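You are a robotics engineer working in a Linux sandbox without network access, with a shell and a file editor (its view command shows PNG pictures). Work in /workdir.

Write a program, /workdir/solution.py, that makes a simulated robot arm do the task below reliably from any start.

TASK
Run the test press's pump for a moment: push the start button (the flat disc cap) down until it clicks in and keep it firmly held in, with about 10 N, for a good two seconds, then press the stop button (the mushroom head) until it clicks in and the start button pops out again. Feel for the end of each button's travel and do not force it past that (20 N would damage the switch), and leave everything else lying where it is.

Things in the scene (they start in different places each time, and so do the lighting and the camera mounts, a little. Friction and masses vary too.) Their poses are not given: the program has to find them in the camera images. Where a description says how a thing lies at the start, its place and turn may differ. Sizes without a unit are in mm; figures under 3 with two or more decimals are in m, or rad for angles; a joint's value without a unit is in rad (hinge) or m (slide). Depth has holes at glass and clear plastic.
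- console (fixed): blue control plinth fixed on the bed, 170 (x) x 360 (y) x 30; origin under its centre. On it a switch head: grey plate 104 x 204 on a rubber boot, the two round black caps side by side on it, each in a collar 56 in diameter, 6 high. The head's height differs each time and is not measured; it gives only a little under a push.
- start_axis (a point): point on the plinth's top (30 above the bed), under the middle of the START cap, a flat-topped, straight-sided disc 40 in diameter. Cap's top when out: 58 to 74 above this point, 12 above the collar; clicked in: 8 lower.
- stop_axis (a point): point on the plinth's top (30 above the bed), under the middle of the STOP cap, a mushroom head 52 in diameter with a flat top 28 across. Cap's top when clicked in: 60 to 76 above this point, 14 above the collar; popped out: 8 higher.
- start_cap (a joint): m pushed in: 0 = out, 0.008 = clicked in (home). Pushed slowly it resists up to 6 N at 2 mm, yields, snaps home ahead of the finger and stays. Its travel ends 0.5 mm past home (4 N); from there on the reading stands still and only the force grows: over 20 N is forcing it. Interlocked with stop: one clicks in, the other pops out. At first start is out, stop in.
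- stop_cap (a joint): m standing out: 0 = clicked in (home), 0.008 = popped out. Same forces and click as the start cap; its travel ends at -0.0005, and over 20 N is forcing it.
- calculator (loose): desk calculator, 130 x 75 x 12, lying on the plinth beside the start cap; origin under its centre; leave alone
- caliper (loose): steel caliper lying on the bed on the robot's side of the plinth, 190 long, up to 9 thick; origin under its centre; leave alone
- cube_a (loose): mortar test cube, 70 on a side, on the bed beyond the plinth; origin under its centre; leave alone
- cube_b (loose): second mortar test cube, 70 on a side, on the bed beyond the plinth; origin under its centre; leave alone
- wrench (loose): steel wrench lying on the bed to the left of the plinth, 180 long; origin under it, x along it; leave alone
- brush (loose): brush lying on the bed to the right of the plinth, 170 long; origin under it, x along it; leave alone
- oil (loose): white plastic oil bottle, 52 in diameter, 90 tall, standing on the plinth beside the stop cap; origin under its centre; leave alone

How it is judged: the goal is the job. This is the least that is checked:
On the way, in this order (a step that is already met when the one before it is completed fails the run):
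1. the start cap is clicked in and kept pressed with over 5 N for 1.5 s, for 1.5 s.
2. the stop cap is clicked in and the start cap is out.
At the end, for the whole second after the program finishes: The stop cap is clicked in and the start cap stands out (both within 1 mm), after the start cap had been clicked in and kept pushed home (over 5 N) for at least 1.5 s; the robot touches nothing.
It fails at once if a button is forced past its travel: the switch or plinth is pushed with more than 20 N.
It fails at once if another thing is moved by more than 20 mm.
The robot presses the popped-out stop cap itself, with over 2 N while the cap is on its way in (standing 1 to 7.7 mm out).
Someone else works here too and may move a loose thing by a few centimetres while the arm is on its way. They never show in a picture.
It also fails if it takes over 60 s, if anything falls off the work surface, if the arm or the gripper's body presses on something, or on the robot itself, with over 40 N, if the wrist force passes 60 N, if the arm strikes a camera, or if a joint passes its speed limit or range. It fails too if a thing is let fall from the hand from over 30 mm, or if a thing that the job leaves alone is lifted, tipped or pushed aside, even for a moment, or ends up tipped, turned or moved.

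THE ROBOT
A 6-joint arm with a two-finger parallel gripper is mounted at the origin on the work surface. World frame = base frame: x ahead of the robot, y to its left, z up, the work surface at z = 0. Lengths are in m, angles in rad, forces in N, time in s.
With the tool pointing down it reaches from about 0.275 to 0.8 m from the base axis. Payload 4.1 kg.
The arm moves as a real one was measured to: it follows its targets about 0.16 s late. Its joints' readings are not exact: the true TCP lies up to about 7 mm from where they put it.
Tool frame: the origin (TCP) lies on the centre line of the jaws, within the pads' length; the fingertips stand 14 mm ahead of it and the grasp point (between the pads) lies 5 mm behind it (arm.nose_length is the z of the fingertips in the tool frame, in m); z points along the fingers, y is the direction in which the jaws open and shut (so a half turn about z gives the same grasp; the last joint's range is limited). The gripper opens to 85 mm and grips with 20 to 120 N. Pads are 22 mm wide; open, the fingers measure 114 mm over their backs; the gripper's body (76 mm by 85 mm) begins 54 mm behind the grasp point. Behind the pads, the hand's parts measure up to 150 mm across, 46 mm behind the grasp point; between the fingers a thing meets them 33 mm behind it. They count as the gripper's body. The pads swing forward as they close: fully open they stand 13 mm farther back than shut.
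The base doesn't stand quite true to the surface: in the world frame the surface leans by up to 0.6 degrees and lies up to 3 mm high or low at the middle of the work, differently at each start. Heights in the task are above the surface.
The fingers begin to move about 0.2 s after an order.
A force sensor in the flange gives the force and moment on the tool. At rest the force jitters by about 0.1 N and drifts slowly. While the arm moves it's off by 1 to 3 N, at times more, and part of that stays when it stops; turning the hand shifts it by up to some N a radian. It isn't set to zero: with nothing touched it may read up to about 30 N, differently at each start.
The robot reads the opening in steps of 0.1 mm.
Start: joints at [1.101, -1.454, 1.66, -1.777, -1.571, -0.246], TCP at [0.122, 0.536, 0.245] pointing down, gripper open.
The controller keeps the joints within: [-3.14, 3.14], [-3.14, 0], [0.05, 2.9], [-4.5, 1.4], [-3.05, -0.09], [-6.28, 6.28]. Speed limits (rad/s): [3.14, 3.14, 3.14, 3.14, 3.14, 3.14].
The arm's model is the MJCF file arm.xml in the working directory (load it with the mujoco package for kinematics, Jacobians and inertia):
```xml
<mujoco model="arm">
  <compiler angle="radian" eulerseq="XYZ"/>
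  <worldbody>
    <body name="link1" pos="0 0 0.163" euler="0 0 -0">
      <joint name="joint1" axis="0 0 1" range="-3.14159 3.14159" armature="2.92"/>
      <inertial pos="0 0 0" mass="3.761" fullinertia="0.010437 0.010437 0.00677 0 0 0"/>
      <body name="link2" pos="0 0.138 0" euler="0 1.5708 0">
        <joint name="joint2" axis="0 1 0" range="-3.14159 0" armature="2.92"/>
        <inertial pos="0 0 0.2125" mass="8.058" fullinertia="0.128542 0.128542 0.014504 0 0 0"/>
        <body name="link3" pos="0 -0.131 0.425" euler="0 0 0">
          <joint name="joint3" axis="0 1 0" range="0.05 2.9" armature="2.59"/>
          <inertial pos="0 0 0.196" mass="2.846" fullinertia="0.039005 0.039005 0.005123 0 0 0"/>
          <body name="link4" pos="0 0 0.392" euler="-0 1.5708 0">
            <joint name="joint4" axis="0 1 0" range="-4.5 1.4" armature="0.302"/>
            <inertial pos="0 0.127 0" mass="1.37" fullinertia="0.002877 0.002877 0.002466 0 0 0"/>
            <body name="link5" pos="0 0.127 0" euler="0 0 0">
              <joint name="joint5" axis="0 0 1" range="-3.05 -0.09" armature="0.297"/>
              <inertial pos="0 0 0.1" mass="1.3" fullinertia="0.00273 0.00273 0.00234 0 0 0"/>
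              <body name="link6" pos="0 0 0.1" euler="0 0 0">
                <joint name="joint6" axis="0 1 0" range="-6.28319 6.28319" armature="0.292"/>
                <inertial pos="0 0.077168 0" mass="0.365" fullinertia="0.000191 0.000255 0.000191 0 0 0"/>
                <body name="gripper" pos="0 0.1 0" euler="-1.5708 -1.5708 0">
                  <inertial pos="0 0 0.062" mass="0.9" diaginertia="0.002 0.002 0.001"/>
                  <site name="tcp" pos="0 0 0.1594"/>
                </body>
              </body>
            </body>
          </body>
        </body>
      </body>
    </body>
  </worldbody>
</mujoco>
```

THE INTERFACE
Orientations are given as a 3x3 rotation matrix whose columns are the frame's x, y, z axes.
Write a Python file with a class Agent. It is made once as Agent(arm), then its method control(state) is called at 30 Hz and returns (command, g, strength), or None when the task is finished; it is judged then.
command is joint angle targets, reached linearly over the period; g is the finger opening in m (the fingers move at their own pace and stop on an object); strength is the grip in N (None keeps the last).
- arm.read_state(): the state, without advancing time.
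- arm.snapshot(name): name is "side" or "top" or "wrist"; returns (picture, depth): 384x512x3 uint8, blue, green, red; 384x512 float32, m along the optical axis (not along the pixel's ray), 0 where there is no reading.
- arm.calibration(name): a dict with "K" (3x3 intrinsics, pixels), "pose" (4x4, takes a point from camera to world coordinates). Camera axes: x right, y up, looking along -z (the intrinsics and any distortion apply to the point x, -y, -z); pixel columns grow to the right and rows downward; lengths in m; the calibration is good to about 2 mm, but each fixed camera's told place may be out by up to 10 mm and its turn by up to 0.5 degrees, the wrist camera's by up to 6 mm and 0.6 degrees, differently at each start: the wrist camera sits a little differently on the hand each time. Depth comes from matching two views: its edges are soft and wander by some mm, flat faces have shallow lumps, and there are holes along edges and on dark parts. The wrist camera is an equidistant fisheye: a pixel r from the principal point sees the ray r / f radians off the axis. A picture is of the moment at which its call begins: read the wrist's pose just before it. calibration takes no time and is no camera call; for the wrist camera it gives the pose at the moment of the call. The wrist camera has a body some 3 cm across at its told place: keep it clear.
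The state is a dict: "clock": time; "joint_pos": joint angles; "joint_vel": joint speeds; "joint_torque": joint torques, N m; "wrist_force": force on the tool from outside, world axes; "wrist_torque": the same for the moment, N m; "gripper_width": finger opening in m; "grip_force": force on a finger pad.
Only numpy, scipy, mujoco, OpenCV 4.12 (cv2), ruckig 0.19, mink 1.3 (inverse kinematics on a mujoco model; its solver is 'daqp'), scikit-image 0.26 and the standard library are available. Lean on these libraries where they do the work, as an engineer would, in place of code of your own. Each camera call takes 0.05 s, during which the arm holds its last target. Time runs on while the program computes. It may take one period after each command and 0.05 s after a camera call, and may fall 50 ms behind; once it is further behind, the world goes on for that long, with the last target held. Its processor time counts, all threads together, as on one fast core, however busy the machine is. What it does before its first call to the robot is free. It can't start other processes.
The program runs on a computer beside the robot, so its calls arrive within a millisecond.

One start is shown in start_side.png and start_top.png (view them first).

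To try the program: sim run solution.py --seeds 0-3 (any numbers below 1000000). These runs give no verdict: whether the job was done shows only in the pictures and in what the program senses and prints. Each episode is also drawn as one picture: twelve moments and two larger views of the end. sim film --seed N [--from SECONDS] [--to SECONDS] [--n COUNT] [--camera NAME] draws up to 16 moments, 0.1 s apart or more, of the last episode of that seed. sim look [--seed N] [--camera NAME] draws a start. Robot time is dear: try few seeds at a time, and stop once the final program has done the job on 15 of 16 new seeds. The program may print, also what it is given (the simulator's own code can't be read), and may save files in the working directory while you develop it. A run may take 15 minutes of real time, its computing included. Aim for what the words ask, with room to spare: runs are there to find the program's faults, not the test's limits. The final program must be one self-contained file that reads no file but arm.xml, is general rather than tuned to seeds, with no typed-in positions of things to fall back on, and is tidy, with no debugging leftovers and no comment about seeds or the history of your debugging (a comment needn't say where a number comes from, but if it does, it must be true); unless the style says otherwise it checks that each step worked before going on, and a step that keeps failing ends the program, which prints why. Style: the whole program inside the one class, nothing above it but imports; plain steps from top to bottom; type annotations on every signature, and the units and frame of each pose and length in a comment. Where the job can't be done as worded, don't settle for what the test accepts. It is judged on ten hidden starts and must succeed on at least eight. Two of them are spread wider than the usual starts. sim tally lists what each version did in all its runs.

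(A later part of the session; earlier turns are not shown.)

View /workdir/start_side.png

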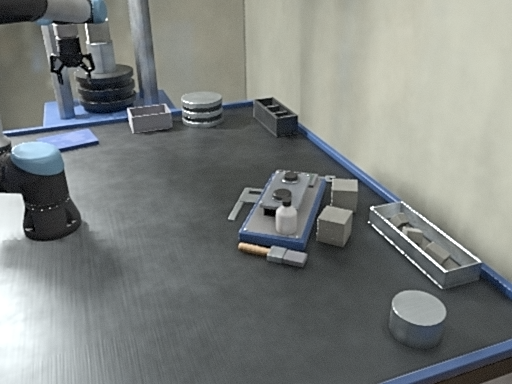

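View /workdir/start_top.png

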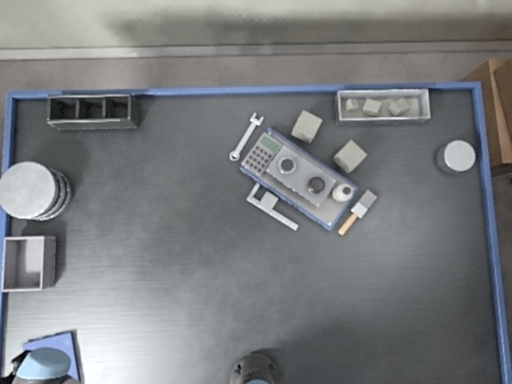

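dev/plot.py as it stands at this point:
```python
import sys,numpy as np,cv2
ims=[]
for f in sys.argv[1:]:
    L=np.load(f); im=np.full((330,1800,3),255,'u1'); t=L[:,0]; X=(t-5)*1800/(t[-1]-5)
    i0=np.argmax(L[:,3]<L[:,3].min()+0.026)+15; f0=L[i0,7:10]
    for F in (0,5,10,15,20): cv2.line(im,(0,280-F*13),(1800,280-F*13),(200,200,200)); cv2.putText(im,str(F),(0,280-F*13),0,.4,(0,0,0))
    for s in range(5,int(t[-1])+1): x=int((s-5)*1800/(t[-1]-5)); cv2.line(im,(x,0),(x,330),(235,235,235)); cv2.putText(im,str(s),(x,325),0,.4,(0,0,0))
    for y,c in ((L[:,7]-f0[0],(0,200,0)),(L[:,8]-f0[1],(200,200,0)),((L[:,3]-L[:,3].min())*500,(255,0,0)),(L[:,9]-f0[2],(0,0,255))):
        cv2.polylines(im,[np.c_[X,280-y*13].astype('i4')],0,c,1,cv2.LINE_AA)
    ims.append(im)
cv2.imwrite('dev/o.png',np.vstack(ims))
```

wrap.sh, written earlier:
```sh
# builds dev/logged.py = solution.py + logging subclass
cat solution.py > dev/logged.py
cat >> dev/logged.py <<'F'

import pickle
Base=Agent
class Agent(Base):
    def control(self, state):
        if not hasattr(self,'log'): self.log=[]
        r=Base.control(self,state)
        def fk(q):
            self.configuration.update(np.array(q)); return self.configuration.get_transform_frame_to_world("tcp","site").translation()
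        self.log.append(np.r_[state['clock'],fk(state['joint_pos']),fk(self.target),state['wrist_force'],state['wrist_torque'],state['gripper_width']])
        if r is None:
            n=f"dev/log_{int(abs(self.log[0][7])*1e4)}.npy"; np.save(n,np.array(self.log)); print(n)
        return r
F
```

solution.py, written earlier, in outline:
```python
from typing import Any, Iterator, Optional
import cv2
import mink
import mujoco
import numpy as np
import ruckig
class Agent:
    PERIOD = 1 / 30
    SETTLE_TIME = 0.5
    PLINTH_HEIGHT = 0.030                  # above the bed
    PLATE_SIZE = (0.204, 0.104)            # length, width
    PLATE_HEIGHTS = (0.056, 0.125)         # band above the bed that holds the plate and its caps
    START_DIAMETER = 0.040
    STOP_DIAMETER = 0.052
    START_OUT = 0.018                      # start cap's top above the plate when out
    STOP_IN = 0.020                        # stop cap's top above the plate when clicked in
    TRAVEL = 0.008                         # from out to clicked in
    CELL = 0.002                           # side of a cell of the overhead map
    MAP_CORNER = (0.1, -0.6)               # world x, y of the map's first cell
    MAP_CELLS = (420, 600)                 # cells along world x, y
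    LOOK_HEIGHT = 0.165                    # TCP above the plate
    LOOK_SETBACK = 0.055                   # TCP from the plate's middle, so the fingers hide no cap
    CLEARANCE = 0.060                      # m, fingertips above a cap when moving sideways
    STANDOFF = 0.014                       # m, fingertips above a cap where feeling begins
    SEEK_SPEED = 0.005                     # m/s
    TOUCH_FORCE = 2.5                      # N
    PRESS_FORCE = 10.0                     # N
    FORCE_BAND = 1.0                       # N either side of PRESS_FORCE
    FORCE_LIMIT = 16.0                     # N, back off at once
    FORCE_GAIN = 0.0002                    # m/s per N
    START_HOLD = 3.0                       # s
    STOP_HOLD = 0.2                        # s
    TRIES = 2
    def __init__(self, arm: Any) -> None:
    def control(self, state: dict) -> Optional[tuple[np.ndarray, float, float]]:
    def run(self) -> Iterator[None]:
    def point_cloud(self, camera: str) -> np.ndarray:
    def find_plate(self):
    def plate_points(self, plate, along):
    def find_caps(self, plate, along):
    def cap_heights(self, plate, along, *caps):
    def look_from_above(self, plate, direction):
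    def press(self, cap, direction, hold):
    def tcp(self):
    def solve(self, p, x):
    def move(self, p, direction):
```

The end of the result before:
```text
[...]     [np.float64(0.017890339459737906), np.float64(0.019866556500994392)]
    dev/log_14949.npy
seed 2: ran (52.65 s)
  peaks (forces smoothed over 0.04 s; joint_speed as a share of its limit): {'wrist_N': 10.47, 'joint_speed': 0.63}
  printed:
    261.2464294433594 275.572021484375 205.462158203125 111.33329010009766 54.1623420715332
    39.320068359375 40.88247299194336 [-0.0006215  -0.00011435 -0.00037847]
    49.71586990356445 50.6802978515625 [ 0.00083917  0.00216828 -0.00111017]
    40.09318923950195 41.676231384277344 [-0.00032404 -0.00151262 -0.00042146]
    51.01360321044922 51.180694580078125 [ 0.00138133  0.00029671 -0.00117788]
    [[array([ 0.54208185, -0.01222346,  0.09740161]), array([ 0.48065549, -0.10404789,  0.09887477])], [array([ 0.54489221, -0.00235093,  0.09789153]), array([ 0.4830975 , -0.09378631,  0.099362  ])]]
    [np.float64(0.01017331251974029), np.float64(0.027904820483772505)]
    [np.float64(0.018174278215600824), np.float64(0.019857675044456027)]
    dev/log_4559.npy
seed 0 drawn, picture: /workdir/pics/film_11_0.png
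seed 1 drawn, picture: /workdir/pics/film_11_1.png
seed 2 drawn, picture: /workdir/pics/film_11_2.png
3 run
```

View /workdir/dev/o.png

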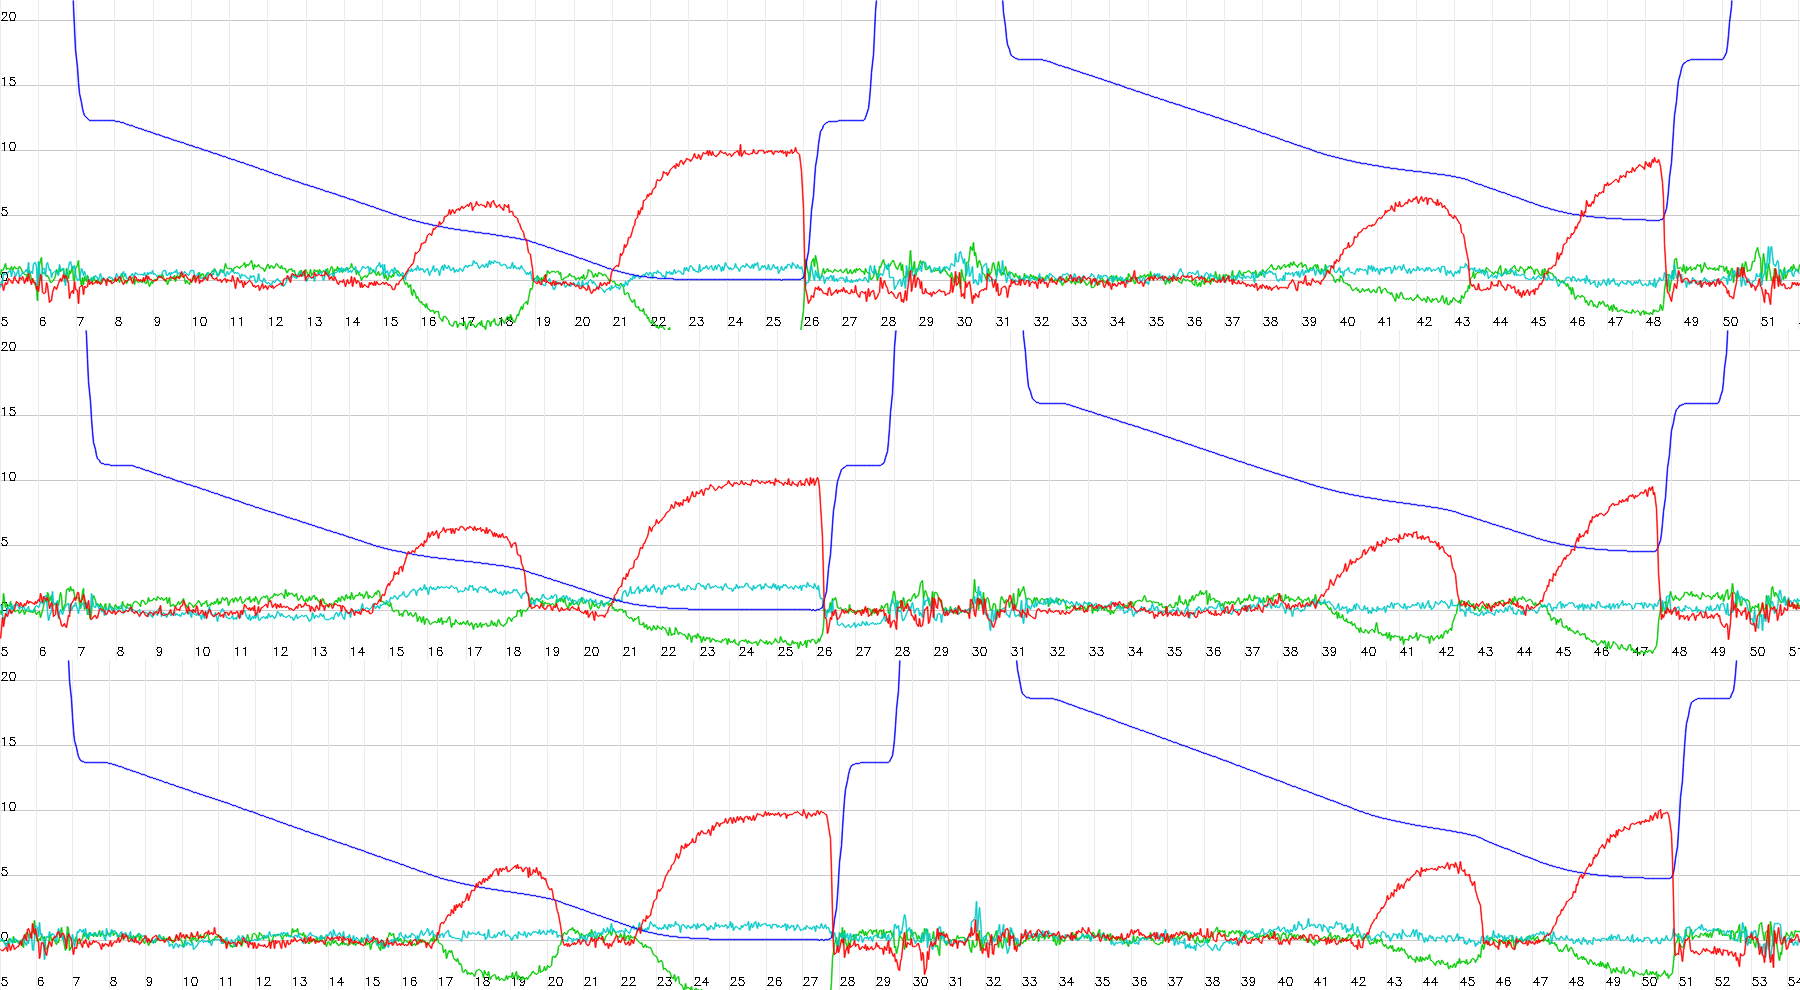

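```bash
cd /workdir; cat > solution.py <<'E'
from typing import Any, Callable, Generator, Iterator, Optional

import cv2
import mink
import mujoco
import numpy as np
import ruckig


class Agent:
    """Holds the start button in, then presses the stop button, with the shut fingertips.

    Lengths are in m, angles in rad, forces in N and times in s. The tool always points down;
    its "heading" is the level unit vector along its x axis, in the world frame. Steps that
    take time are generators which yield once per control period.
    """

    PERIOD = 1 / 30                 # s
    UP = np.array([0.0, 0.0, 1.0])  # unit vector, world frame
    TRIES = 3

    # The console
    PLINTH_HEIGHT = 0.030           # m above the bed
    PLINTH_WIDTH = 0.170            # m
    HEAD_HEIGHTS = (0.056, 0.125)   # m above the bed: the band that holds the plate and its caps
    PLATE_LENGTH = 0.204            # m
    PLATE_WIDTH = 0.104             # m
    CAP_DIAMETERS = (0.040, 0.052)  # m: start, stop
    PUMP_OFF = (0.018, 0.020)       # m, cap tops above the plate: start out, stop in
    PUMP_ON = (0.010, 0.028)        # m, cap tops above the plate: start in, stop out
    TRAVEL = 0.008                  # m, from out to clicked in

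    # Looking
    SEARCH_RADII = (0.2, 0.95)      # m from the base axis
    CELL = 0.002                    # m, side of a cell of a map seen from above
    LOOK_HEIGHT = 0.190             # m, TCP above the plate
    LOOK_SETBACK = 0.055            # m, TCP behind the plate's middle, so the fingers hide no cap

    # Moving
    JOINT_SPEEDS = np.array([1.0, 1.0, 1.0, 1.0, 1.0, 2.0])  # rad/s
    SETTLE_TIME = 0.5               # s, for the arm to catch up with its target
    GRIP = 60.0                     # N, keeps the fingers shut

    # Pressing
    CLEARANCE = 0.060               # m, fingertips above a cap at the end of a sideways move
    STANDOFF = 0.014                # m, fingertips above a cap where feeling for it begins
    DEPTH_LIMIT = 0.022             # m, fingertips below where the cap's top was seen
    SEEK_SPEED = 0.006              # m/s, until the cap is touched
    FORCE_GAIN = 0.0003             # m/s per N of force still missing, once it is touched
    TOUCH_FORCE = 1.5               # N
    SLACK_FORCE = 7.0               # N, under this a hold starts over
    FIRM_FORCE = 9.0                # N, over this a hold counts
    PRESS_FORCE = 10.0              # N
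    FORCE_LIMIT = 16.0              # N, in any direction: back off at once
    START_HOLD = 2.5                # s
    STOP_HOLD = 0.3                 # s
    PUSH_TIMEOUT = 16.0             # s

    def __init__(self, arm: Any) -> None:
        self.arm = arm
        self.configuration = mink.Configuration(mujoco.MjModel.from_xml_path("arm.xml"))
        self.task = mink.FrameTask("tcp", "site", position_cost=1.0, orientation_cost=1.0)
        self.state = arm.read_state()
        self.target = np.array(self.state["joint_pos"])  # commanded joint angles, rad
        self.plate = np.zeros(3)    # middle of the switch plate's top, m, world frame
        self.heading = np.zeros(3)  # unit vector along the plate, world frame
        self.caps = np.zeros((2, 3))  # start and stop cap tops with the pump off, m, world frame
        self.steps = self.run()

    def control(self, state: dict) -> Optional[tuple[np.ndarray, float, float]]:
        """Advances the job by one period: joint targets (rad), finger opening (m), grip (N)."""
        self.state = state
        try:
            next(self.steps)
        except StopIteration:
            return None
        except RuntimeError as reason:
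            print(f"Giving up: {reason}.")
            return None
        return self.target, 0.0, self.GRIP

    # The job

    def run(self) -> Iterator[None]:
        """The steps of the job, in order."""
        # 1. Find the switch plate with the top camera.
        self.plate, self.heading = yield from self.observe(self.find_plate, "the switch plate")

        # 2. Find the caps from close by. Two views half a turn apart cancel the sideways
        #    error of the wrist camera's mount.
        yield from self.go_to_lookout()
        first_view = yield from self.observe(self.find_caps, "the two caps")
        self.heading = -self.heading
        yield from self.go_to_lookout()
        second_view = yield from self.observe(self.find_caps, "the two caps")
        if np.abs(first_view - second_view).max() > 0.03:  # m
            raise RuntimeError("the two views of the caps disagree")
        self.caps = (first_view + second_view) / 2
        start, stop = self.caps  # m, world frame

        # 3. Click the start button in and hold it there.
        yield from self.operate("start", start, self.START_HOLD, self.PUMP_ON)

        # 4. Click in the stop button, which has popped out.
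        yield from self.operate("stop", stop + self.TRAVEL * self.UP, self.STOP_HOLD, self.PUMP_OFF)
        print("Done: the pump was run and is off again.")

    def operate(self, name: str, cap: np.ndarray, hold: float,
                expected: tuple[float, float]) -> Iterator[None]:
        """Presses a button for `hold` s, then looks whether the switch has changed over.

        cap: middle of its top, m, world frame. expected: cap tops above the plate afterwards, m.
        """
        touching = cap + self.arm.nose_length * self.UP  # TCP with the tips on the cap, m, world frame
        fault = None
        for _ in range(self.TRIES):
            yield from self.move(self.solve(touching + self.CLEARANCE * self.UP))
            yield from self.move(self.solve(touching + self.STANDOFF * self.UP))
            fault = yield from self.push(touching, hold)
            yield from self.move(self.solve(touching + self.CLEARANCE * self.UP))
            yield from self.go_to_lookout()
            heights = yield from self.observe(self.find_cap_heights, "the tops of the caps")
            if fault is None and np.abs(heights - expected).max() > 0.003:  # m
                fault = "the switch did not change over"
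            if fault is None:
                return
            print(f"Pressing {name}: {fault}.")
        raise RuntimeError(f"the {name} button failed {self.TRIES} times, last because {fault}")

    def push(self, touching: np.ndarray, hold: float) -> Generator[None, None, Optional[str]]:
        """Feels down through the click and leans on the end of the travel for `hold` s.

        touching: TCP with the tips on the cap, m, world frame. Returns what went wrong, or None.
        """
        zero = yield from self.read_resting_force()  # N, world frame
        depth = -self.STANDOFF  # commanded TCP below `touching`, m
        touched = False
        held = 0.0  # s
        for _ in range(round(self.PUSH_TIMEOUT / self.PERIOD)):
            force = self.state["wrist_force"] - zero  # N, world frame
            if np.linalg.norm(force) > self.FORCE_LIMIT:
                return "the force grew too large"
            if depth > self.DEPTH_LIMIT:
                return "no end of travel was felt"

            if force[2] > self.FIRM_FORCE:
                held += self.PERIOD
            elif force[2] < self.SLACK_FORCE:
                held = 0.0
            if held >= hold:
                return None

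            touched = touched or force[2] > self.TOUCH_FORCE
            speed = self.FORCE_GAIN * (self.PRESS_FORCE - force[2]) if touched else self.SEEK_SPEED
            depth += speed * self.PERIOD
            self.target = self.solve(touching - depth * self.UP)
            yield
        return "the force did not settle"

    def read_resting_force(self) -> Generator[None, None, np.ndarray]:
        """Lets the arm come to rest and returns the sensor's mean reading, N, world frame."""
        yield from self.wait(self.SETTLE_TIME)
        readings = []
        for _ in range(8):
            readings.append(np.array(self.state["wrist_force"]))
            yield
        return np.mean(readings, axis=0)

    # Seeing

    def observe(self, finder: Callable[[], Any], what: str) -> Generator[None, None, Any]:
        """Calls `finder`, which takes a new picture each time, until it returns something."""
        for _ in range(self.TRIES):
            found = finder()
            if found is not None:
                return found
            yield from self.wait(self.SETTLE_TIME)
        raise RuntimeError(f"could not see {what}")

    def find_plate(self) -> Optional[tuple[np.ndarray, np.ndarray]]:
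        """The middle of the plate's top (m) and the unit vector along it, both world frame."""
        points = self.point_cloud("top")  # m, world frame
        radii = np.linalg.norm(points[:, :2], axis=1)  # m from the base axis
        points = points[(radii > self.SEARCH_RADII[0]) & (radii < self.SEARCH_RADII[1])
                        & (np.abs(points[:, 2]) < 0.16)]
        heights = self.heights_above_main_face(points, 0.010)  # m above the bed
        raised = points[(heights > self.HEAD_HEIGHTS[0]) & (heights < self.HEAD_HEIGHTS[1])]

        # The cubes and the bottle are narrower than 0.08 m and drop out.
        for outline in self.outlines(raised, 0.012, 0.080):
            centre, size, degrees = cv2.minAreaRect(outline)  # centre and size in m, world frame
            if not np.allclose(sorted(size), (self.PLATE_WIDTH, self.PLATE_LENGTH), atol=0.025):
                continue
            yaw = np.radians(degrees + (90 if size[1] > size[0] else 0))  # rad, world frame
            heading = np.array([np.cos(yaw), np.sin(yaw), 0.0])
            along, across = self.plate_coordinates(points, np.array([*centre, 0.0]), heading)  # m

            # The plinth has to show on both sides of the plate.
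            beside = ((np.abs(along) < self.PLATE_LENGTH / 2) & (np.abs(across) > self.PLATE_WIDTH / 2)
                      & (np.abs(across) < self.PLINTH_WIDTH / 2))
            on_plinth = beside & (np.abs(heights - self.PLINTH_HEIGHT) < 0.010)
            if all((on_plinth & side).sum() > 0.25 * (beside & side).sum()
                   for side in (across > 0, across < 0)):
                on_plate = (np.abs(along) < self.PLATE_LENGTH / 2) & (np.abs(across) < self.PLATE_WIDTH / 2)
                return np.array([*centre, np.median(points[on_plate, 2])]), heading
        return None

    def find_caps(self) -> Optional[np.ndarray]:
        """The middles of the start and stop caps' tops, told apart by size: 2 x 3, m, world frame."""
        points, heights = self.scan_plate()
        above_collars = points[heights > 0.012]  # m, world frame
        caps = []
        for outline in self.outlines(above_collars, 0.006, 0.026):
            centre, axes, _ = cv2.fitEllipse(outline)  # m, world frame
            top = self.near(points, np.array(centre))
            if np.linalg.norm(centre - self.plate[:2]) < 0.085 and top.any():  # m: not the bottle
                caps.append([np.mean(axes), *centre, np.median(points[top, 2])])
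        if len(caps) != 2:
            return None
        caps = np.array(sorted(caps))  # rows of diameter, x, y, z in m
        return caps[:, 1:] if np.allclose(caps[:, 0], self.CAP_DIAMETERS, atol=0.006) else None

    def find_cap_heights(self) -> Optional[np.ndarray]:
        """How far the tops of the start and stop caps stand above the plate, m."""
        points, heights = self.scan_plate()
        tops = [heights[self.near(points, cap)] for cap in self.caps]
        if min(len(top) for top in tops) < 20:
            return None
        return np.array([np.median(top) for top in tops])

    def scan_plate(self) -> tuple[np.ndarray, np.ndarray]:
        """Wrist camera points of the switch head (m, world frame) and their heights above the plate (m)."""
        points = self.point_cloud("wrist")
        along, across = self.plate_coordinates(points, self.plate, self.heading)  # m
        rise = points[:, 2] - self.plate[2]  # m above where the top camera saw the plate
        points = points[(np.abs(along) < self.PLATE_LENGTH / 2 + 0.010)
                        & (np.abs(across) < self.PLATE_WIDTH / 2 + 0.010) & (rise > -0.030) & (rise < 0.060)]
        return points, self.heights_above_main_face(points, 0.003)

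    def point_cloud(self, camera: str) -> np.ndarray:
        """Takes a depth picture and returns its points: n x 3, m, world frame."""
        calibration = self.arm.calibration(camera)
        _, depth = self.arm.snapshot(camera)  # m along the optical axis
        intrinsics, pose = calibration["K"], calibration["pose"]  # pose: camera to world frame, m
        rows, columns = np.nonzero(depth)
        x = (columns - intrinsics[0, 2]) / intrinsics[0, 0]
        y = (rows - intrinsics[1, 2]) / intrinsics[1, 1]
        if camera == "wrist":
            angle = np.maximum(np.hypot(x, y), 1e-9)  # rad off the fisheye's axis
            x, y = np.array([x, y]) * np.tan(angle) / angle
        points = np.column_stack([x, -y, -np.ones_like(x)]) * depth[rows, columns, None]  # m, camera frame
        return points @ pose[:3, :3].T + pose[:3, 3]

    def outlines(self, points: np.ndarray, gap: float, width: float) -> list[np.ndarray]:
        """Outlines (n x 2, m, world frame) of the patches that points (m, world frame) cover from above.

        Gaps narrower than `gap` (m) are bridged; parts narrower than `width` (m) are left out.
        """
        if len(points) == 0:
            return []
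        corner = points[:, :2].min(axis=0) - width  # the map's first cell, m, world frame
        cells = np.round((points[:, :2] - corner) / self.CELL).astype(int)
        mask = np.zeros(cells.max(axis=0)[::-1] + round(width / self.CELL), np.uint8)
        mask[cells[:, 1], cells[:, 0]] = 1
        for operation, diameter in ((cv2.MORPH_CLOSE, gap), (cv2.MORPH_OPEN, width)):
            size = round(diameter / self.CELL) | 1
            mask = cv2.morphologyEx(mask, operation, cv2.getStructuringElement(cv2.MORPH_ELLIPSE, (size, size)))
            contours, _ = cv2.findContours(mask, cv2.RETR_EXTERNAL, cv2.CHAIN_APPROX_NONE)
            cv2.drawContours(mask, contours, -1, 1, cv2.FILLED)
        return [(contour[:, 0] * self.CELL + corner).astype(np.float32) for contour in contours]

    @staticmethod
    def heights_above_main_face(points: np.ndarray, tolerance: float) -> np.ndarray:
        """Heights (m) of points (m, world frame) above the plane most lie on, within `tolerance` (m)."""
        if len(points) == 0:
            return np.zeros(0)
        basis = np.column_stack([points[:, :2], np.ones(len(points))])
        heights = points[:, 2] - np.median(points[:, 2])
        for _ in range(2):
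            face = np.abs(heights) < tolerance
            heights = points[:, 2] - basis @ np.linalg.lstsq(basis[face], points[face, 2], rcond=None)[0]
        return heights

    def plate_coordinates(self, points: np.ndarray, middle: np.ndarray,
                          heading: np.ndarray) -> tuple[np.ndarray, np.ndarray]:
        """Distances (m) of points from `middle` (both m, world frame) along and across `heading`."""
        return (points - middle) @ heading, (points - middle) @ np.cross(self.UP, heading)

    @staticmethod
    def near(points: np.ndarray, centre: np.ndarray) -> np.ndarray:
        """Marks the points within 0.01 m of the vertical through `centre` (both m, world frame)."""
        return np.linalg.norm(points[:, :2] - centre[:2], axis=1) < 0.010

    # Moving

    def go_to_lookout(self) -> Iterator[None]:
        """Brings the wrist camera to rest over the switch plate."""
        joints = self.solve(self.plate - self.LOOK_SETBACK * self.heading + self.LOOK_HEIGHT * self.UP)
        joints[5] = (joints[5] + np.pi) % (2 * np.pi) - np.pi  # rad, leaves room for a half turn
        yield from self.move(joints)
        yield from self.wait(self.SETTLE_TIME)
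        if np.abs(self.state["joint_pos"] - joints).max() > 0.02:  # rad
            raise RuntimeError("the arm did not arrive over the switch plate")

    def solve(self, position: np.ndarray) -> np.ndarray:
        """Joint angles (rad) that put the TCP at `position` (m, world frame) with the present heading."""
        rotation = np.column_stack([self.heading, np.cross(-self.UP, self.heading), -self.UP])  # tool to world
        self.task.set_target(mink.SE3.from_rotation_and_translation(mink.SO3.from_matrix(rotation), position))
        self.configuration.update(self.target)
        for _ in range(200):
            if np.linalg.norm(self.task.compute_error(self.configuration)) < 1e-6:
                return self.configuration.q
            step = mink.solve_ik(self.configuration, [self.task], 1.0, "daqp", damping=1e-6)  # rad
            self.configuration.integrate_inplace(step / max(1.0, np.abs(step).max() / 0.2), 1.0)
        raise RuntimeError(f"{np.round(position, 3)} is out of reach")

    def move(self, joints: np.ndarray) -> Iterator[None]:
        """Moves the target smoothly to the joint angles `joints` (rad), straight in joint space."""
        request = ruckig.InputParameter(6)
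        request.current_position = self.target
        request.target_position = joints
        request.max_velocity = self.JOINT_SPEEDS
        request.max_acceleration = 2 * self.JOINT_SPEEDS  # rad/s^2
        request.max_jerk = 10 * self.JOINT_SPEEDS  # rad/s^3
        request.synchronization = ruckig.Synchronization.Phase
        trajectory = ruckig.Trajectory(6)
        ruckig.Ruckig(6).calculate(request, trajectory)
        for time in np.arange(self.PERIOD, trajectory.duration + self.PERIOD, self.PERIOD):
            self.target = np.array(trajectory.at_time(min(time, trajectory.duration))[0])
            yield

    def wait(self, seconds: float) -> Iterator[None]:
        """Holds the present target."""
        for _ in range(round(seconds / self.PERIOD)):
            yield
E
cat > dev/off.py <<'E'
import sys,pickle,glob,numpy as np,cv2,time
sys.path.insert(0,'.')
from solution import Agent
class A:
    nose_length=.014
    def read_state(s): return {'joint_pos':[1.101,-1.454,1.66,-1.777,-1.571,-.246]}
    def calibration(s,n): return s.d[0]
    def snapshot(s,n): return s.d[1],s.d[2]
a=A(); g=Agent(a)
for f in sorted(glob.glob('dev/g_*.pk')):
    a.d=pickle.load(open(f,'rb'))['top']; t=time.time(); print(g.find_plate(),time.time()-t)
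for f in sorted(glob.glob('dev/w_*.pk')):
    ce,al,bed,out=pickle.load(open(f,'rb'))
    g.plate=np.r_[ce,bed+.078]; g.heading=np.r_[al,0]
    for a.d in out:
        p,h=g.scan_plate(); c=g.find_caps()
        print([np.round(np.array(cv2.fitEllipse(o)[1])*1e3,1) for o in g.outlines(p[h>.012],.006,.026)], None if c is None else c.round(4).ravel())
# IK over a wide range of console poses
bad=0;n=0
for r in (.36,.5,.62,.72):
  for b in (-.7,0,.6):
    for yaw in np.arange(0,6.28,.35):
        g.target=np.array(a.read_state()['joint_pos']); g.plate=np.array([r*np.cos(b),r*np.sin(b),.08]); g.heading=np.array([np.cos(yaw),np.sin(yaw),0]); n+=1
        try:
            for k in (0,1):
                q=g.solve(g.plate-.055*g.heading+.19*g.UP); q[5]=(q[5]+np.pi)%(2*np.pi)-np.pi; g.target=q; g.heading=-g.heading
                assert abs(q[4]+1.571)<.01 and abs(q[0]-b)<.7 and -2.3<q[1]<-.4,q
        except Exception as e: bad+=1; print(r,b,yaw,k,e)
print(bad,n)
E
python dev/off.py
```

```text
(array([ 0.55260521, -0.12338674,  0.08581066]), array([-0.22722961,  0.97384121,  0.        ])) 0.055626869201660156
(array([0.57995999, 0.10445728, 0.09150168]), array([-0.72198803,  0.69190555,  0.        ])) 0.05021023750305176
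(array([ 0.52272862, -0.04820956,  0.08328813]), array([0.58946877, 0.80779116, 0.        ])) 0.05444669723510742
(array([0.48917544, 0.09088543, 0.08758396]), array([-0.79669114,  0.60438666,  0.        ])) 0.05202674865722656
[array([38.8, 39.5]), array([37.3, 49.2])] None
[array([39.1, 40.8]), array([50.2, 50.6])] [0.4531 0.1086 0.1053 0.5418 0.043  0.1059]
[array([39.2, 40.2]), array([47. , 49.8])] [ 0.5425 -0.0119  0.0977  0.4808 -0.1033  0.0991]
[array([38.6, 40.6]), array([50.1, 50.8])] [ 0.5448 -0.0021  0.098   0.4832 -0.0942  0.0992]
[array([37.6, 39.7]), array([49.3, 51.3])] [ 0.5349 -0.0692  0.0991  0.5608 -0.1772  0.1016]
[array([38., 41.]), array([48.9, 51.2])] [ 0.5359 -0.0674  0.0994  0.5617 -0.1756  0.1013]
[array([38.2, 40. ]), array([48.4, 49.5])] [0.5349 0.1286 0.111  0.6138 0.0539 0.113 ]
[array([38.7, 40.3]), array([49.7, 50. ])] [0.5288 0.1338 0.1109 0.6085 0.0584 0.1124]
0.36 -0.7 3.8499999999999996 0 [ 0.317 -0.196  0.27 ] is out of reach
0.36 -0.7 4.199999999999999 0 [ 0.302 -0.184  0.27 ] is out of reach
0.5 -0.7 3.8499999999999996 0 [ 2.81276734 -3.11157664  1.09471395  0.44606218 -1.57079446 -1.03722898]
0.5 -0.7 4.199999999999999 0 [ 2.82691428 -3.13244894  1.17130276  0.3903461  -1.5707956  -1.37308204]
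0.62 -0.7 3.8499999999999996 0 [ 2.74159598 -2.83344938  0.34271065  0.91993834 -1.57079469 -1.10840034]
0.62 -0.7 4.199999999999999 0 [ 2.75067555 -2.91555067  0.53779668  0.80695397 -1.57079588 -1.44932078]
0.72 -0.7 3.8499999999999996 0 [ 0.592 -0.428  0.27 ] is out of reach
0.72 -0.7 4.199999999999999 0 [ 0.578 -0.416  0.27 ] is out of reach
8 216
```

```bash
cd /workdir; python - <<'E'
s=open('solution.py').read()
s=s.replace('''        joints = self.solve(self.plate - self.LOOK_SETBACK * self.heading + self.LOOK_HEIGHT * self.UP)
        joints[5] = (joints[5] + np.pi) % (2 * np.pi) - np.pi  # rad, leaves room for a half turn
''','''        lookout = self.plate - self.LOOK_SETBACK * self.heading + self.LOOK_HEIGHT * self.UP  # m, world frame

        # A guess with the base and the hand already turned keeps the solver in this arm posture.
        guess = self.target.copy()  # rad
        guess[0] = np.arctan2(lookout[1], lookout[0])
        guess[5] = (guess[0] - np.arctan2(self.heading[1], self.heading[0]) + np.pi) % (2 * np.pi) - np.pi
        joints = self.solve(lookout, guess)  # rad
''')
s=s.replace('''position: np.ndarray) -> np.ndarray:
        """Joint angles (rad) that put the TCP at `position` (m, world frame) with the present heading."""
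''','''position: np.ndarray, guess: Optional[np.ndarray] = None) -> np.ndarray:
        """Joint angles (rad) that put the TCP at `position` (m, world frame) with the present heading.

        The search starts from the joint angles `guess` (rad), or else from the present target.
        """
''')
s=s.replace("self.configuration.update(self.target)","self.configuration.update(self.target if guess is None else guess)")
open('solution.py','w').write(s)
s=open('dev/off.py').read()
s=s.replace("q=g.solve(g.plate-.055*g.heading+.19*g.UP); q[5]=(q[5]+np.pi)%(2*np.pi)-np.pi; g.target=q;","\n                for _ in g.go_to_lookout(): g.state={'joint_pos':g.target}\n                q=g.target;")
open('dev/off.py','w').write(s)
E
python dev/off.py | tail -3; rm dev/log_*; sh dev/wrap.sh; sim run dev/logged.py --seeds 3-6; python dev/plot.py dev/log_*.npy
```

View /workdir/dev/o.png

```text
[array([38.2, 40. ]), array([48.4, 49.5])] [0.5349 0.1286 0.111  0.6138 0.0539 0.113 ]
[array([38.7, 40.3]), array([49.7, 50. ])] [0.5288 0.1338 0.1109 0.6085 0.0584 0.1124]
0 216
seed 3: ran (34.52 s)
  peaks (forces smoothed over 0.04 s; joint_speed as a share of its limit): {'wrist_N': 11.39, 'joint_speed': 0.63}
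  printed:
    Done: the pump was run and is off again.
    dev/log_53342.npy
seed 4: ran (34.42 s)
  peaks (forces smoothed over 0.04 s; joint_speed as a share of its limit): {'wrist_N': 11.4, 'joint_speed': 0.63}
  printed:
    Done: the pump was run and is off again.
    dev/log_135792.npy
seed 5: ran (33.45 s)
  peaks (forces smoothed over 0.04 s; joint_speed as a share of its limit): {'wrist_N': 10.71, 'joint_speed': 0.63}
  printed:
    Done: the pump was run and is off again.
    dev/log_23018.npy
seed 6: ran (37.05 s)
  peaks (forces smoothed over 0.04 s; joint_speed as a share of its limit): {'wrist_N': 10.99, 'joint_speed': 0.63}
  printed:
    Done: the pump was run and is off again.
    dev/log_55432.npy
seed 3 drawn, picture: /workdir/pics/film_15_3.png
seed 4 drawn, picture: /workdir/pics/film_15_4.png
seed 5 drawn, picture: /workdir/pics/film_15_5.png
seed 6 drawn, picture: /workdir/pics/film_15_6.png
4 run
```

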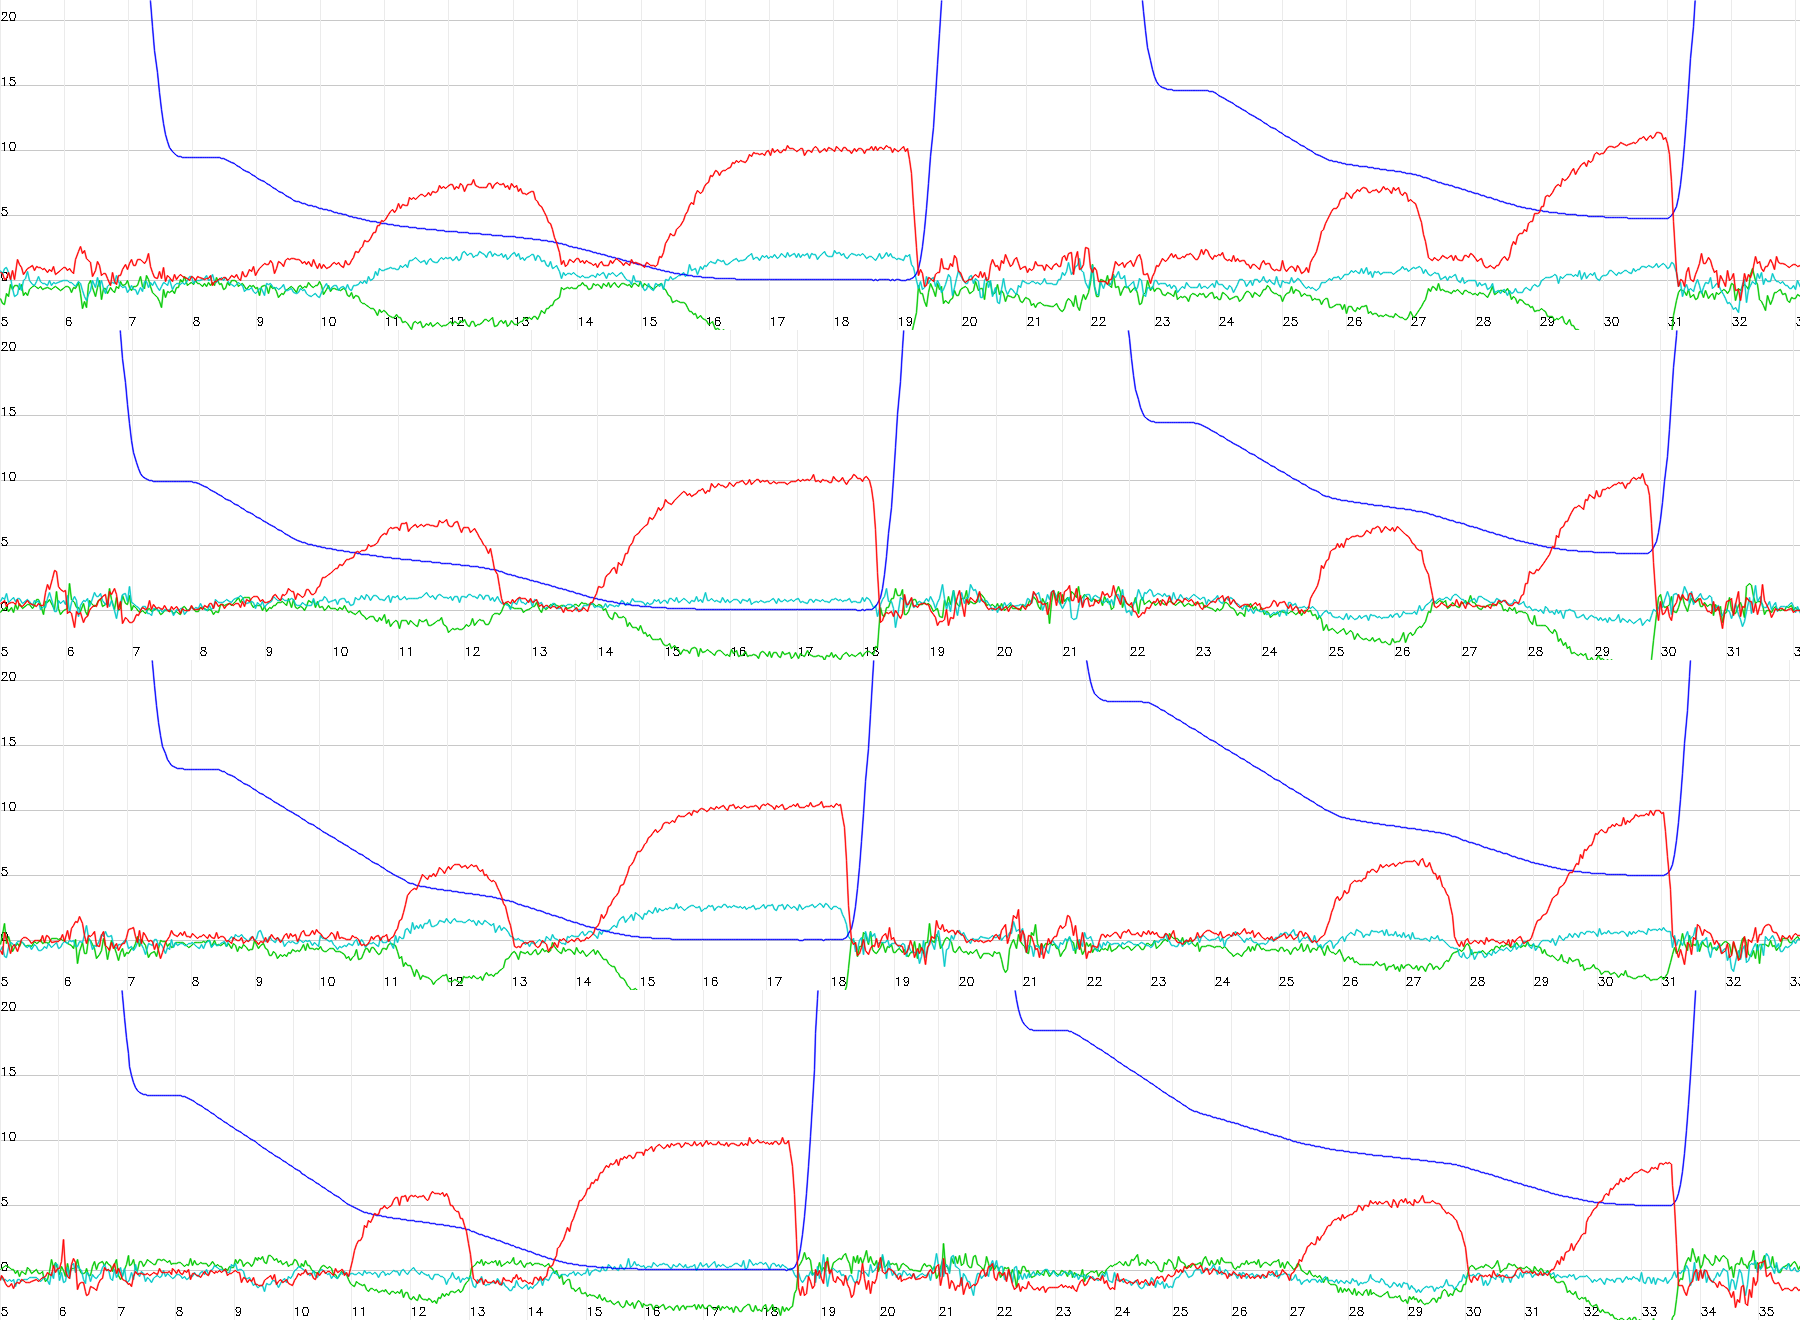

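```bash
cd /workdir; sim film --seed 4 --from 16 --to 30.5 --n 4 --camera wrist
```

View /workdir/pics/film_15_4.png

```text
picture: /workdir/pics/part_0_4.png
```

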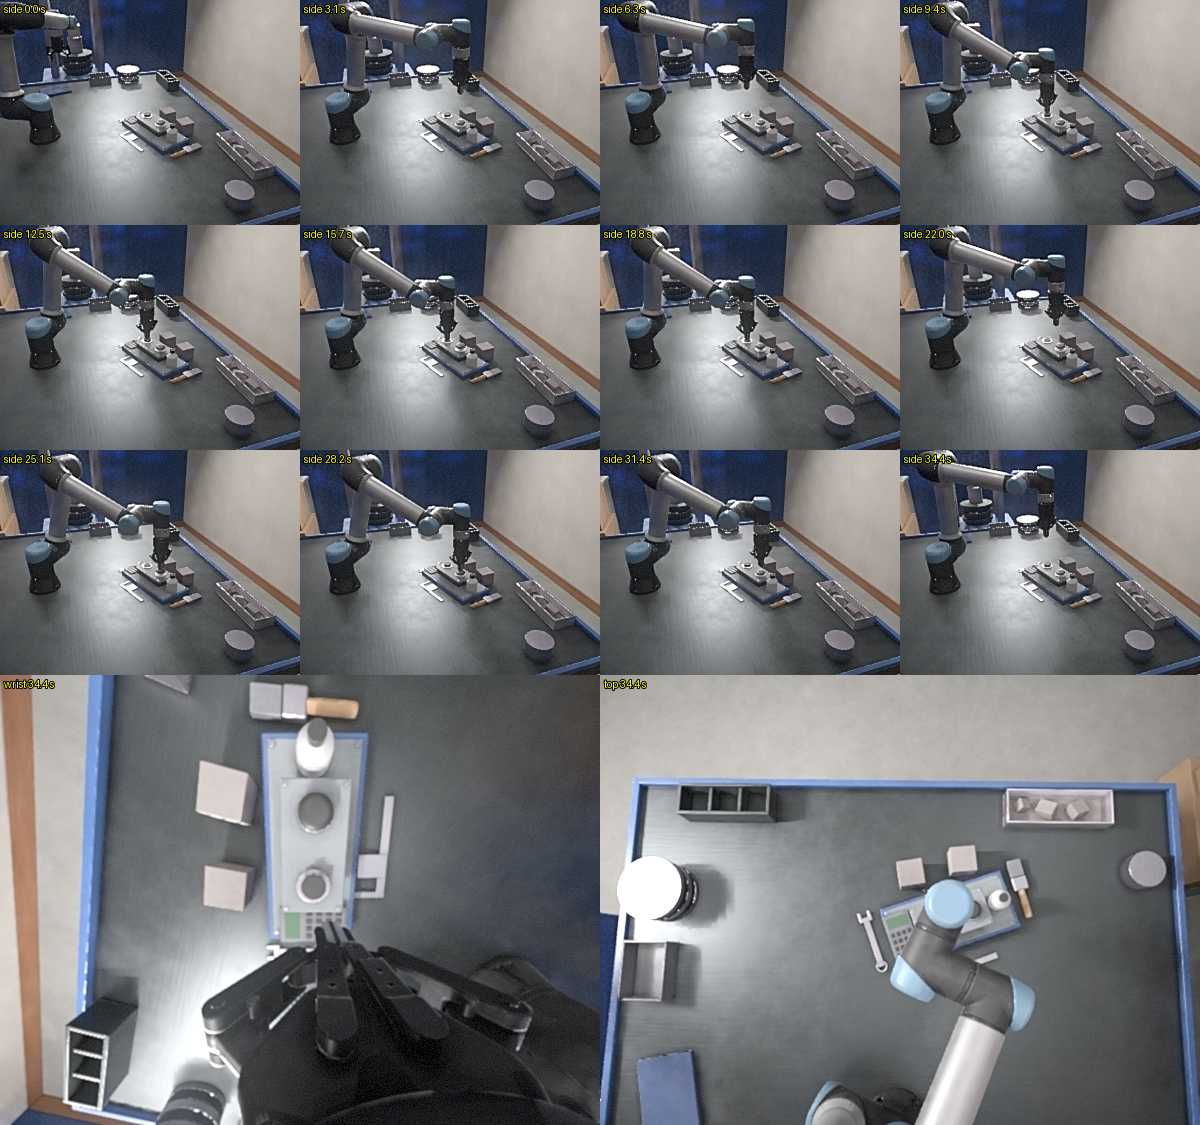

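View /workdir/pics/part_0_4.png

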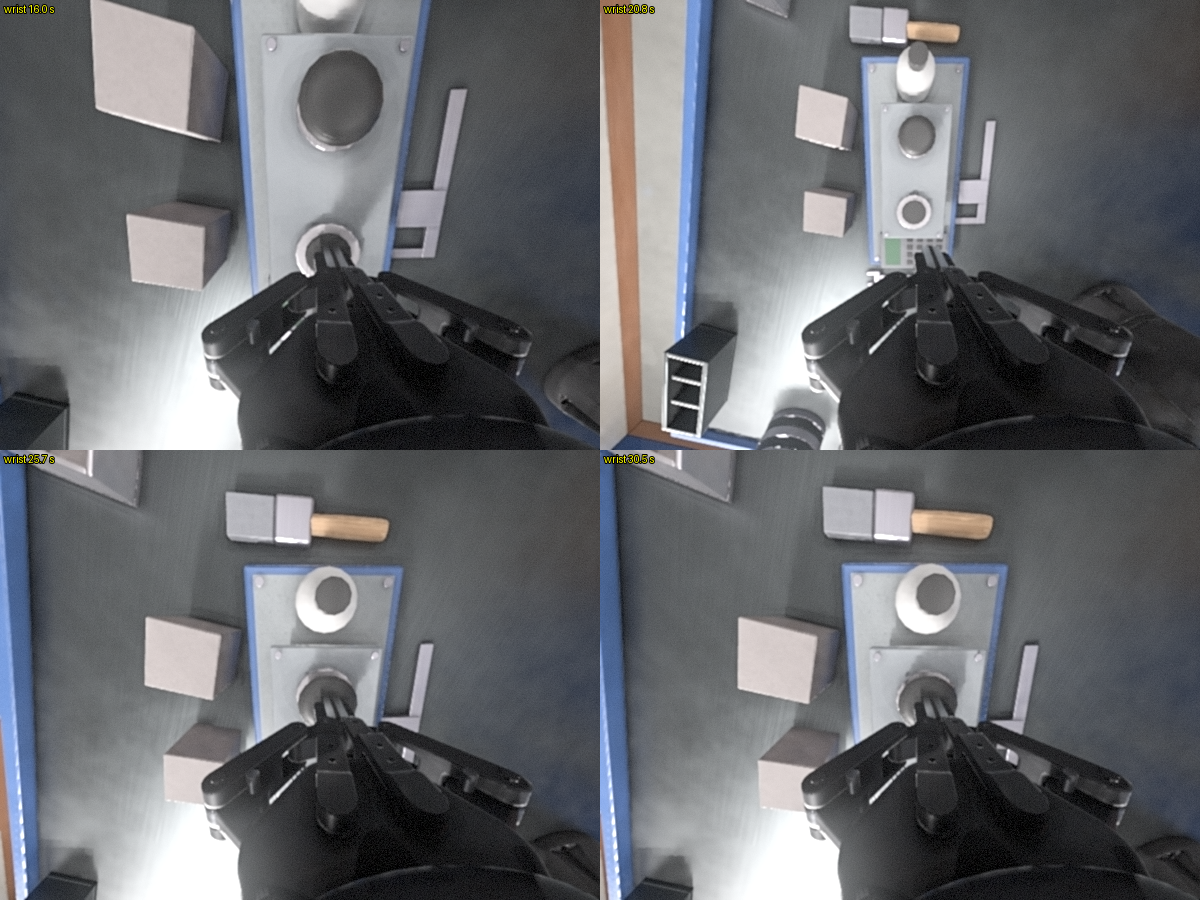

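```bash
cd /workdir; sim run solution.py --seeds 100-107 | grep -v drawn; sim run solution.py --seeds 108-115 | grep -v drawn; sim tally; ls pics
```

```text
seed 100: ran (33.82 s)
  peaks (forces smoothed over 0.04 s; joint_speed as a share of its limit): {'wrist_N': 10.87, 'joint_speed': 0.63}
  printed:
    Done: the pump was run and is off again.
seed 101: ran (34.67 s, 0.05 s of it while the program computed)
  peaks (forces smoothed over 0.04 s; joint_speed as a share of its limit): {'wrist_N': 10.92, 'joint_speed': 0.63}
  printed:
    Done: the pump was run and is off again.
seed 102: ran (32.52 s)
  peaks (forces smoothed over 0.04 s; joint_speed as a share of its limit): {'wrist_N': 10.97, 'joint_speed': 0.63}
  printed:
    Done: the pump was run and is off again.
seed 103: ran (34.82 s)
  peaks (forces smoothed over 0.04 s; joint_speed as a share of its limit): {'wrist_N': 10.57, 'joint_speed': 0.63}
  printed:
    Done: the pump was run and is off again.
seed 104: ran (35.25 s)
  peaks (forces smoothed over 0.04 s; joint_speed as a share of its limit): {'wrist_N': 10.66, 'joint_speed': 0.63}
  printed:
    Done: the pump was run and is off again.
seed 105: ran (34.45 s)
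  peaks (forces smoothed over 0.04 s; joint_speed as a share of its limit): {'wrist_N': 11.25, 'joint_speed': 0.63}
  printed:
    Done: the pump was run and is off again.
seed 106: ran (34.22 s)
  peaks (forces smoothed over 0.04 s; joint_speed as a share of its limit): {'wrist_N': 11.59, 'joint_speed': 0.63}
  printed:
    Done: the pump was run and is off again.
seed 107: ran (32.45 s)
  peaks (forces smoothed over 0.04 s; joint_speed as a share of its limit): {'wrist_N': 11.23, 'joint_speed': 0.63}
  printed:
    Done: the pump was run and is off again.
8 run
seed 108: ran (33.22 s)
  peaks (forces smoothed over 0.04 s; joint_speed as a share of its limit): {'wrist_N': 10.88, 'joint_speed': 0.63}
  printed:
    Done: the pump was run and is off again.
seed 109: ran (34.98 s)
  peaks (forces smoothed over 0.04 s; joint_speed as a share of its limit): {'wrist_N': 10.41, 'joint_speed': 0.63}
  printed:
    Done: the pump was run and is off again.
seed 110: ran (33.92 s)
  peaks (forces smoothed over 0.04 s; joint_speed as a share of its limit): {'wrist_N': 11.31, 'joint_speed': 0.63}
  printed:
    Done: the pump was run and is off again.
seed 111: ran (34.55 s)
  peaks (forces smoothed over 0.04 s; joint_speed as a share of its limit): {'wrist_N': 11.94, 'joint_speed': 0.63}
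  printed:
    Done: the pump was run and is off again.
seed 112: ran (34.65 s)
  peaks (forces smoothed over 0.04 s; joint_speed as a share of its limit): {'wrist_N': 10.29, 'joint_speed': 0.63}
  printed:
    Done: the pump was run and is off again.
seed 113: ran (33.88 s)
  peaks (forces smoothed over 0.04 s; joint_speed as a share of its limit): {'wrist_N': 11.28, 'joint_speed': 0.63}
  printed:
    Done: the pump was run and is off again.
seed 114: ran (33.75 s)
  peaks (forces smoothed over 0.04 s; joint_speed as a share of its limit): {'wrist_N': 11.18, 'joint_speed': 0.63}
  printed:
    Done: the pump was run and is off again.
seed 115: ran (31.35 s)
  peaks (forces smoothed over 0.04 s; joint_speed as a share of its limit): {'wrist_N': 10.95, 'joint_speed': 0.63}
  printed:
    Done: the pump was run and is off again.
8 run
version 1, dev/grab.py: 4 runs, on seeds 0-3; peak wrist force 0 N, highest fall 0 mm, largest shift of a thing to be left alone 0 mm
version 2, dev/base.py: 4 runs, on seeds 0-3; peak wrist force 2 N, highest fall 0 mm, largest shift of a thing to be left alone 0 mm
version 3, dev/logged.py: 3 runs, on seeds 0-2; peak wrist force 11 N, highest fall 0 mm, largest shift of a thing to be left alone 0 mm
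version 4, dev/logged.py: 4 runs, on seeds 3-6; peak wrist force 11 N, highest fall 0 mm, largest shift of a thing to be left alone 0 mm
version 5, solution.py as it stands: 16 runs, on seeds 100-115; peak wrist force 12 N, highest fall 0 mm, largest shift of a thing to be left alone 0 mm
film_11_0.png
film_11_1.png
film_11_2.png
film_15_3.png
film_15_4.png
film_15_5.png
film_15_6.png
film_23_100.png
film_23_101.png
film_23_102.png
film_23_103.png
film_23_104.png
film_23_105.png
film_23_106.png
film_23_107.png
film_31_108.png
film_31_109.png
film_31_110.png
film_31_111.png
film_31_112.png
film_31_113.png
film_31_114.png
film_31_115.png
film_8_0.png
film_8_1.png
film_8_2.png
film_8_3.png
part_0_4.png
```

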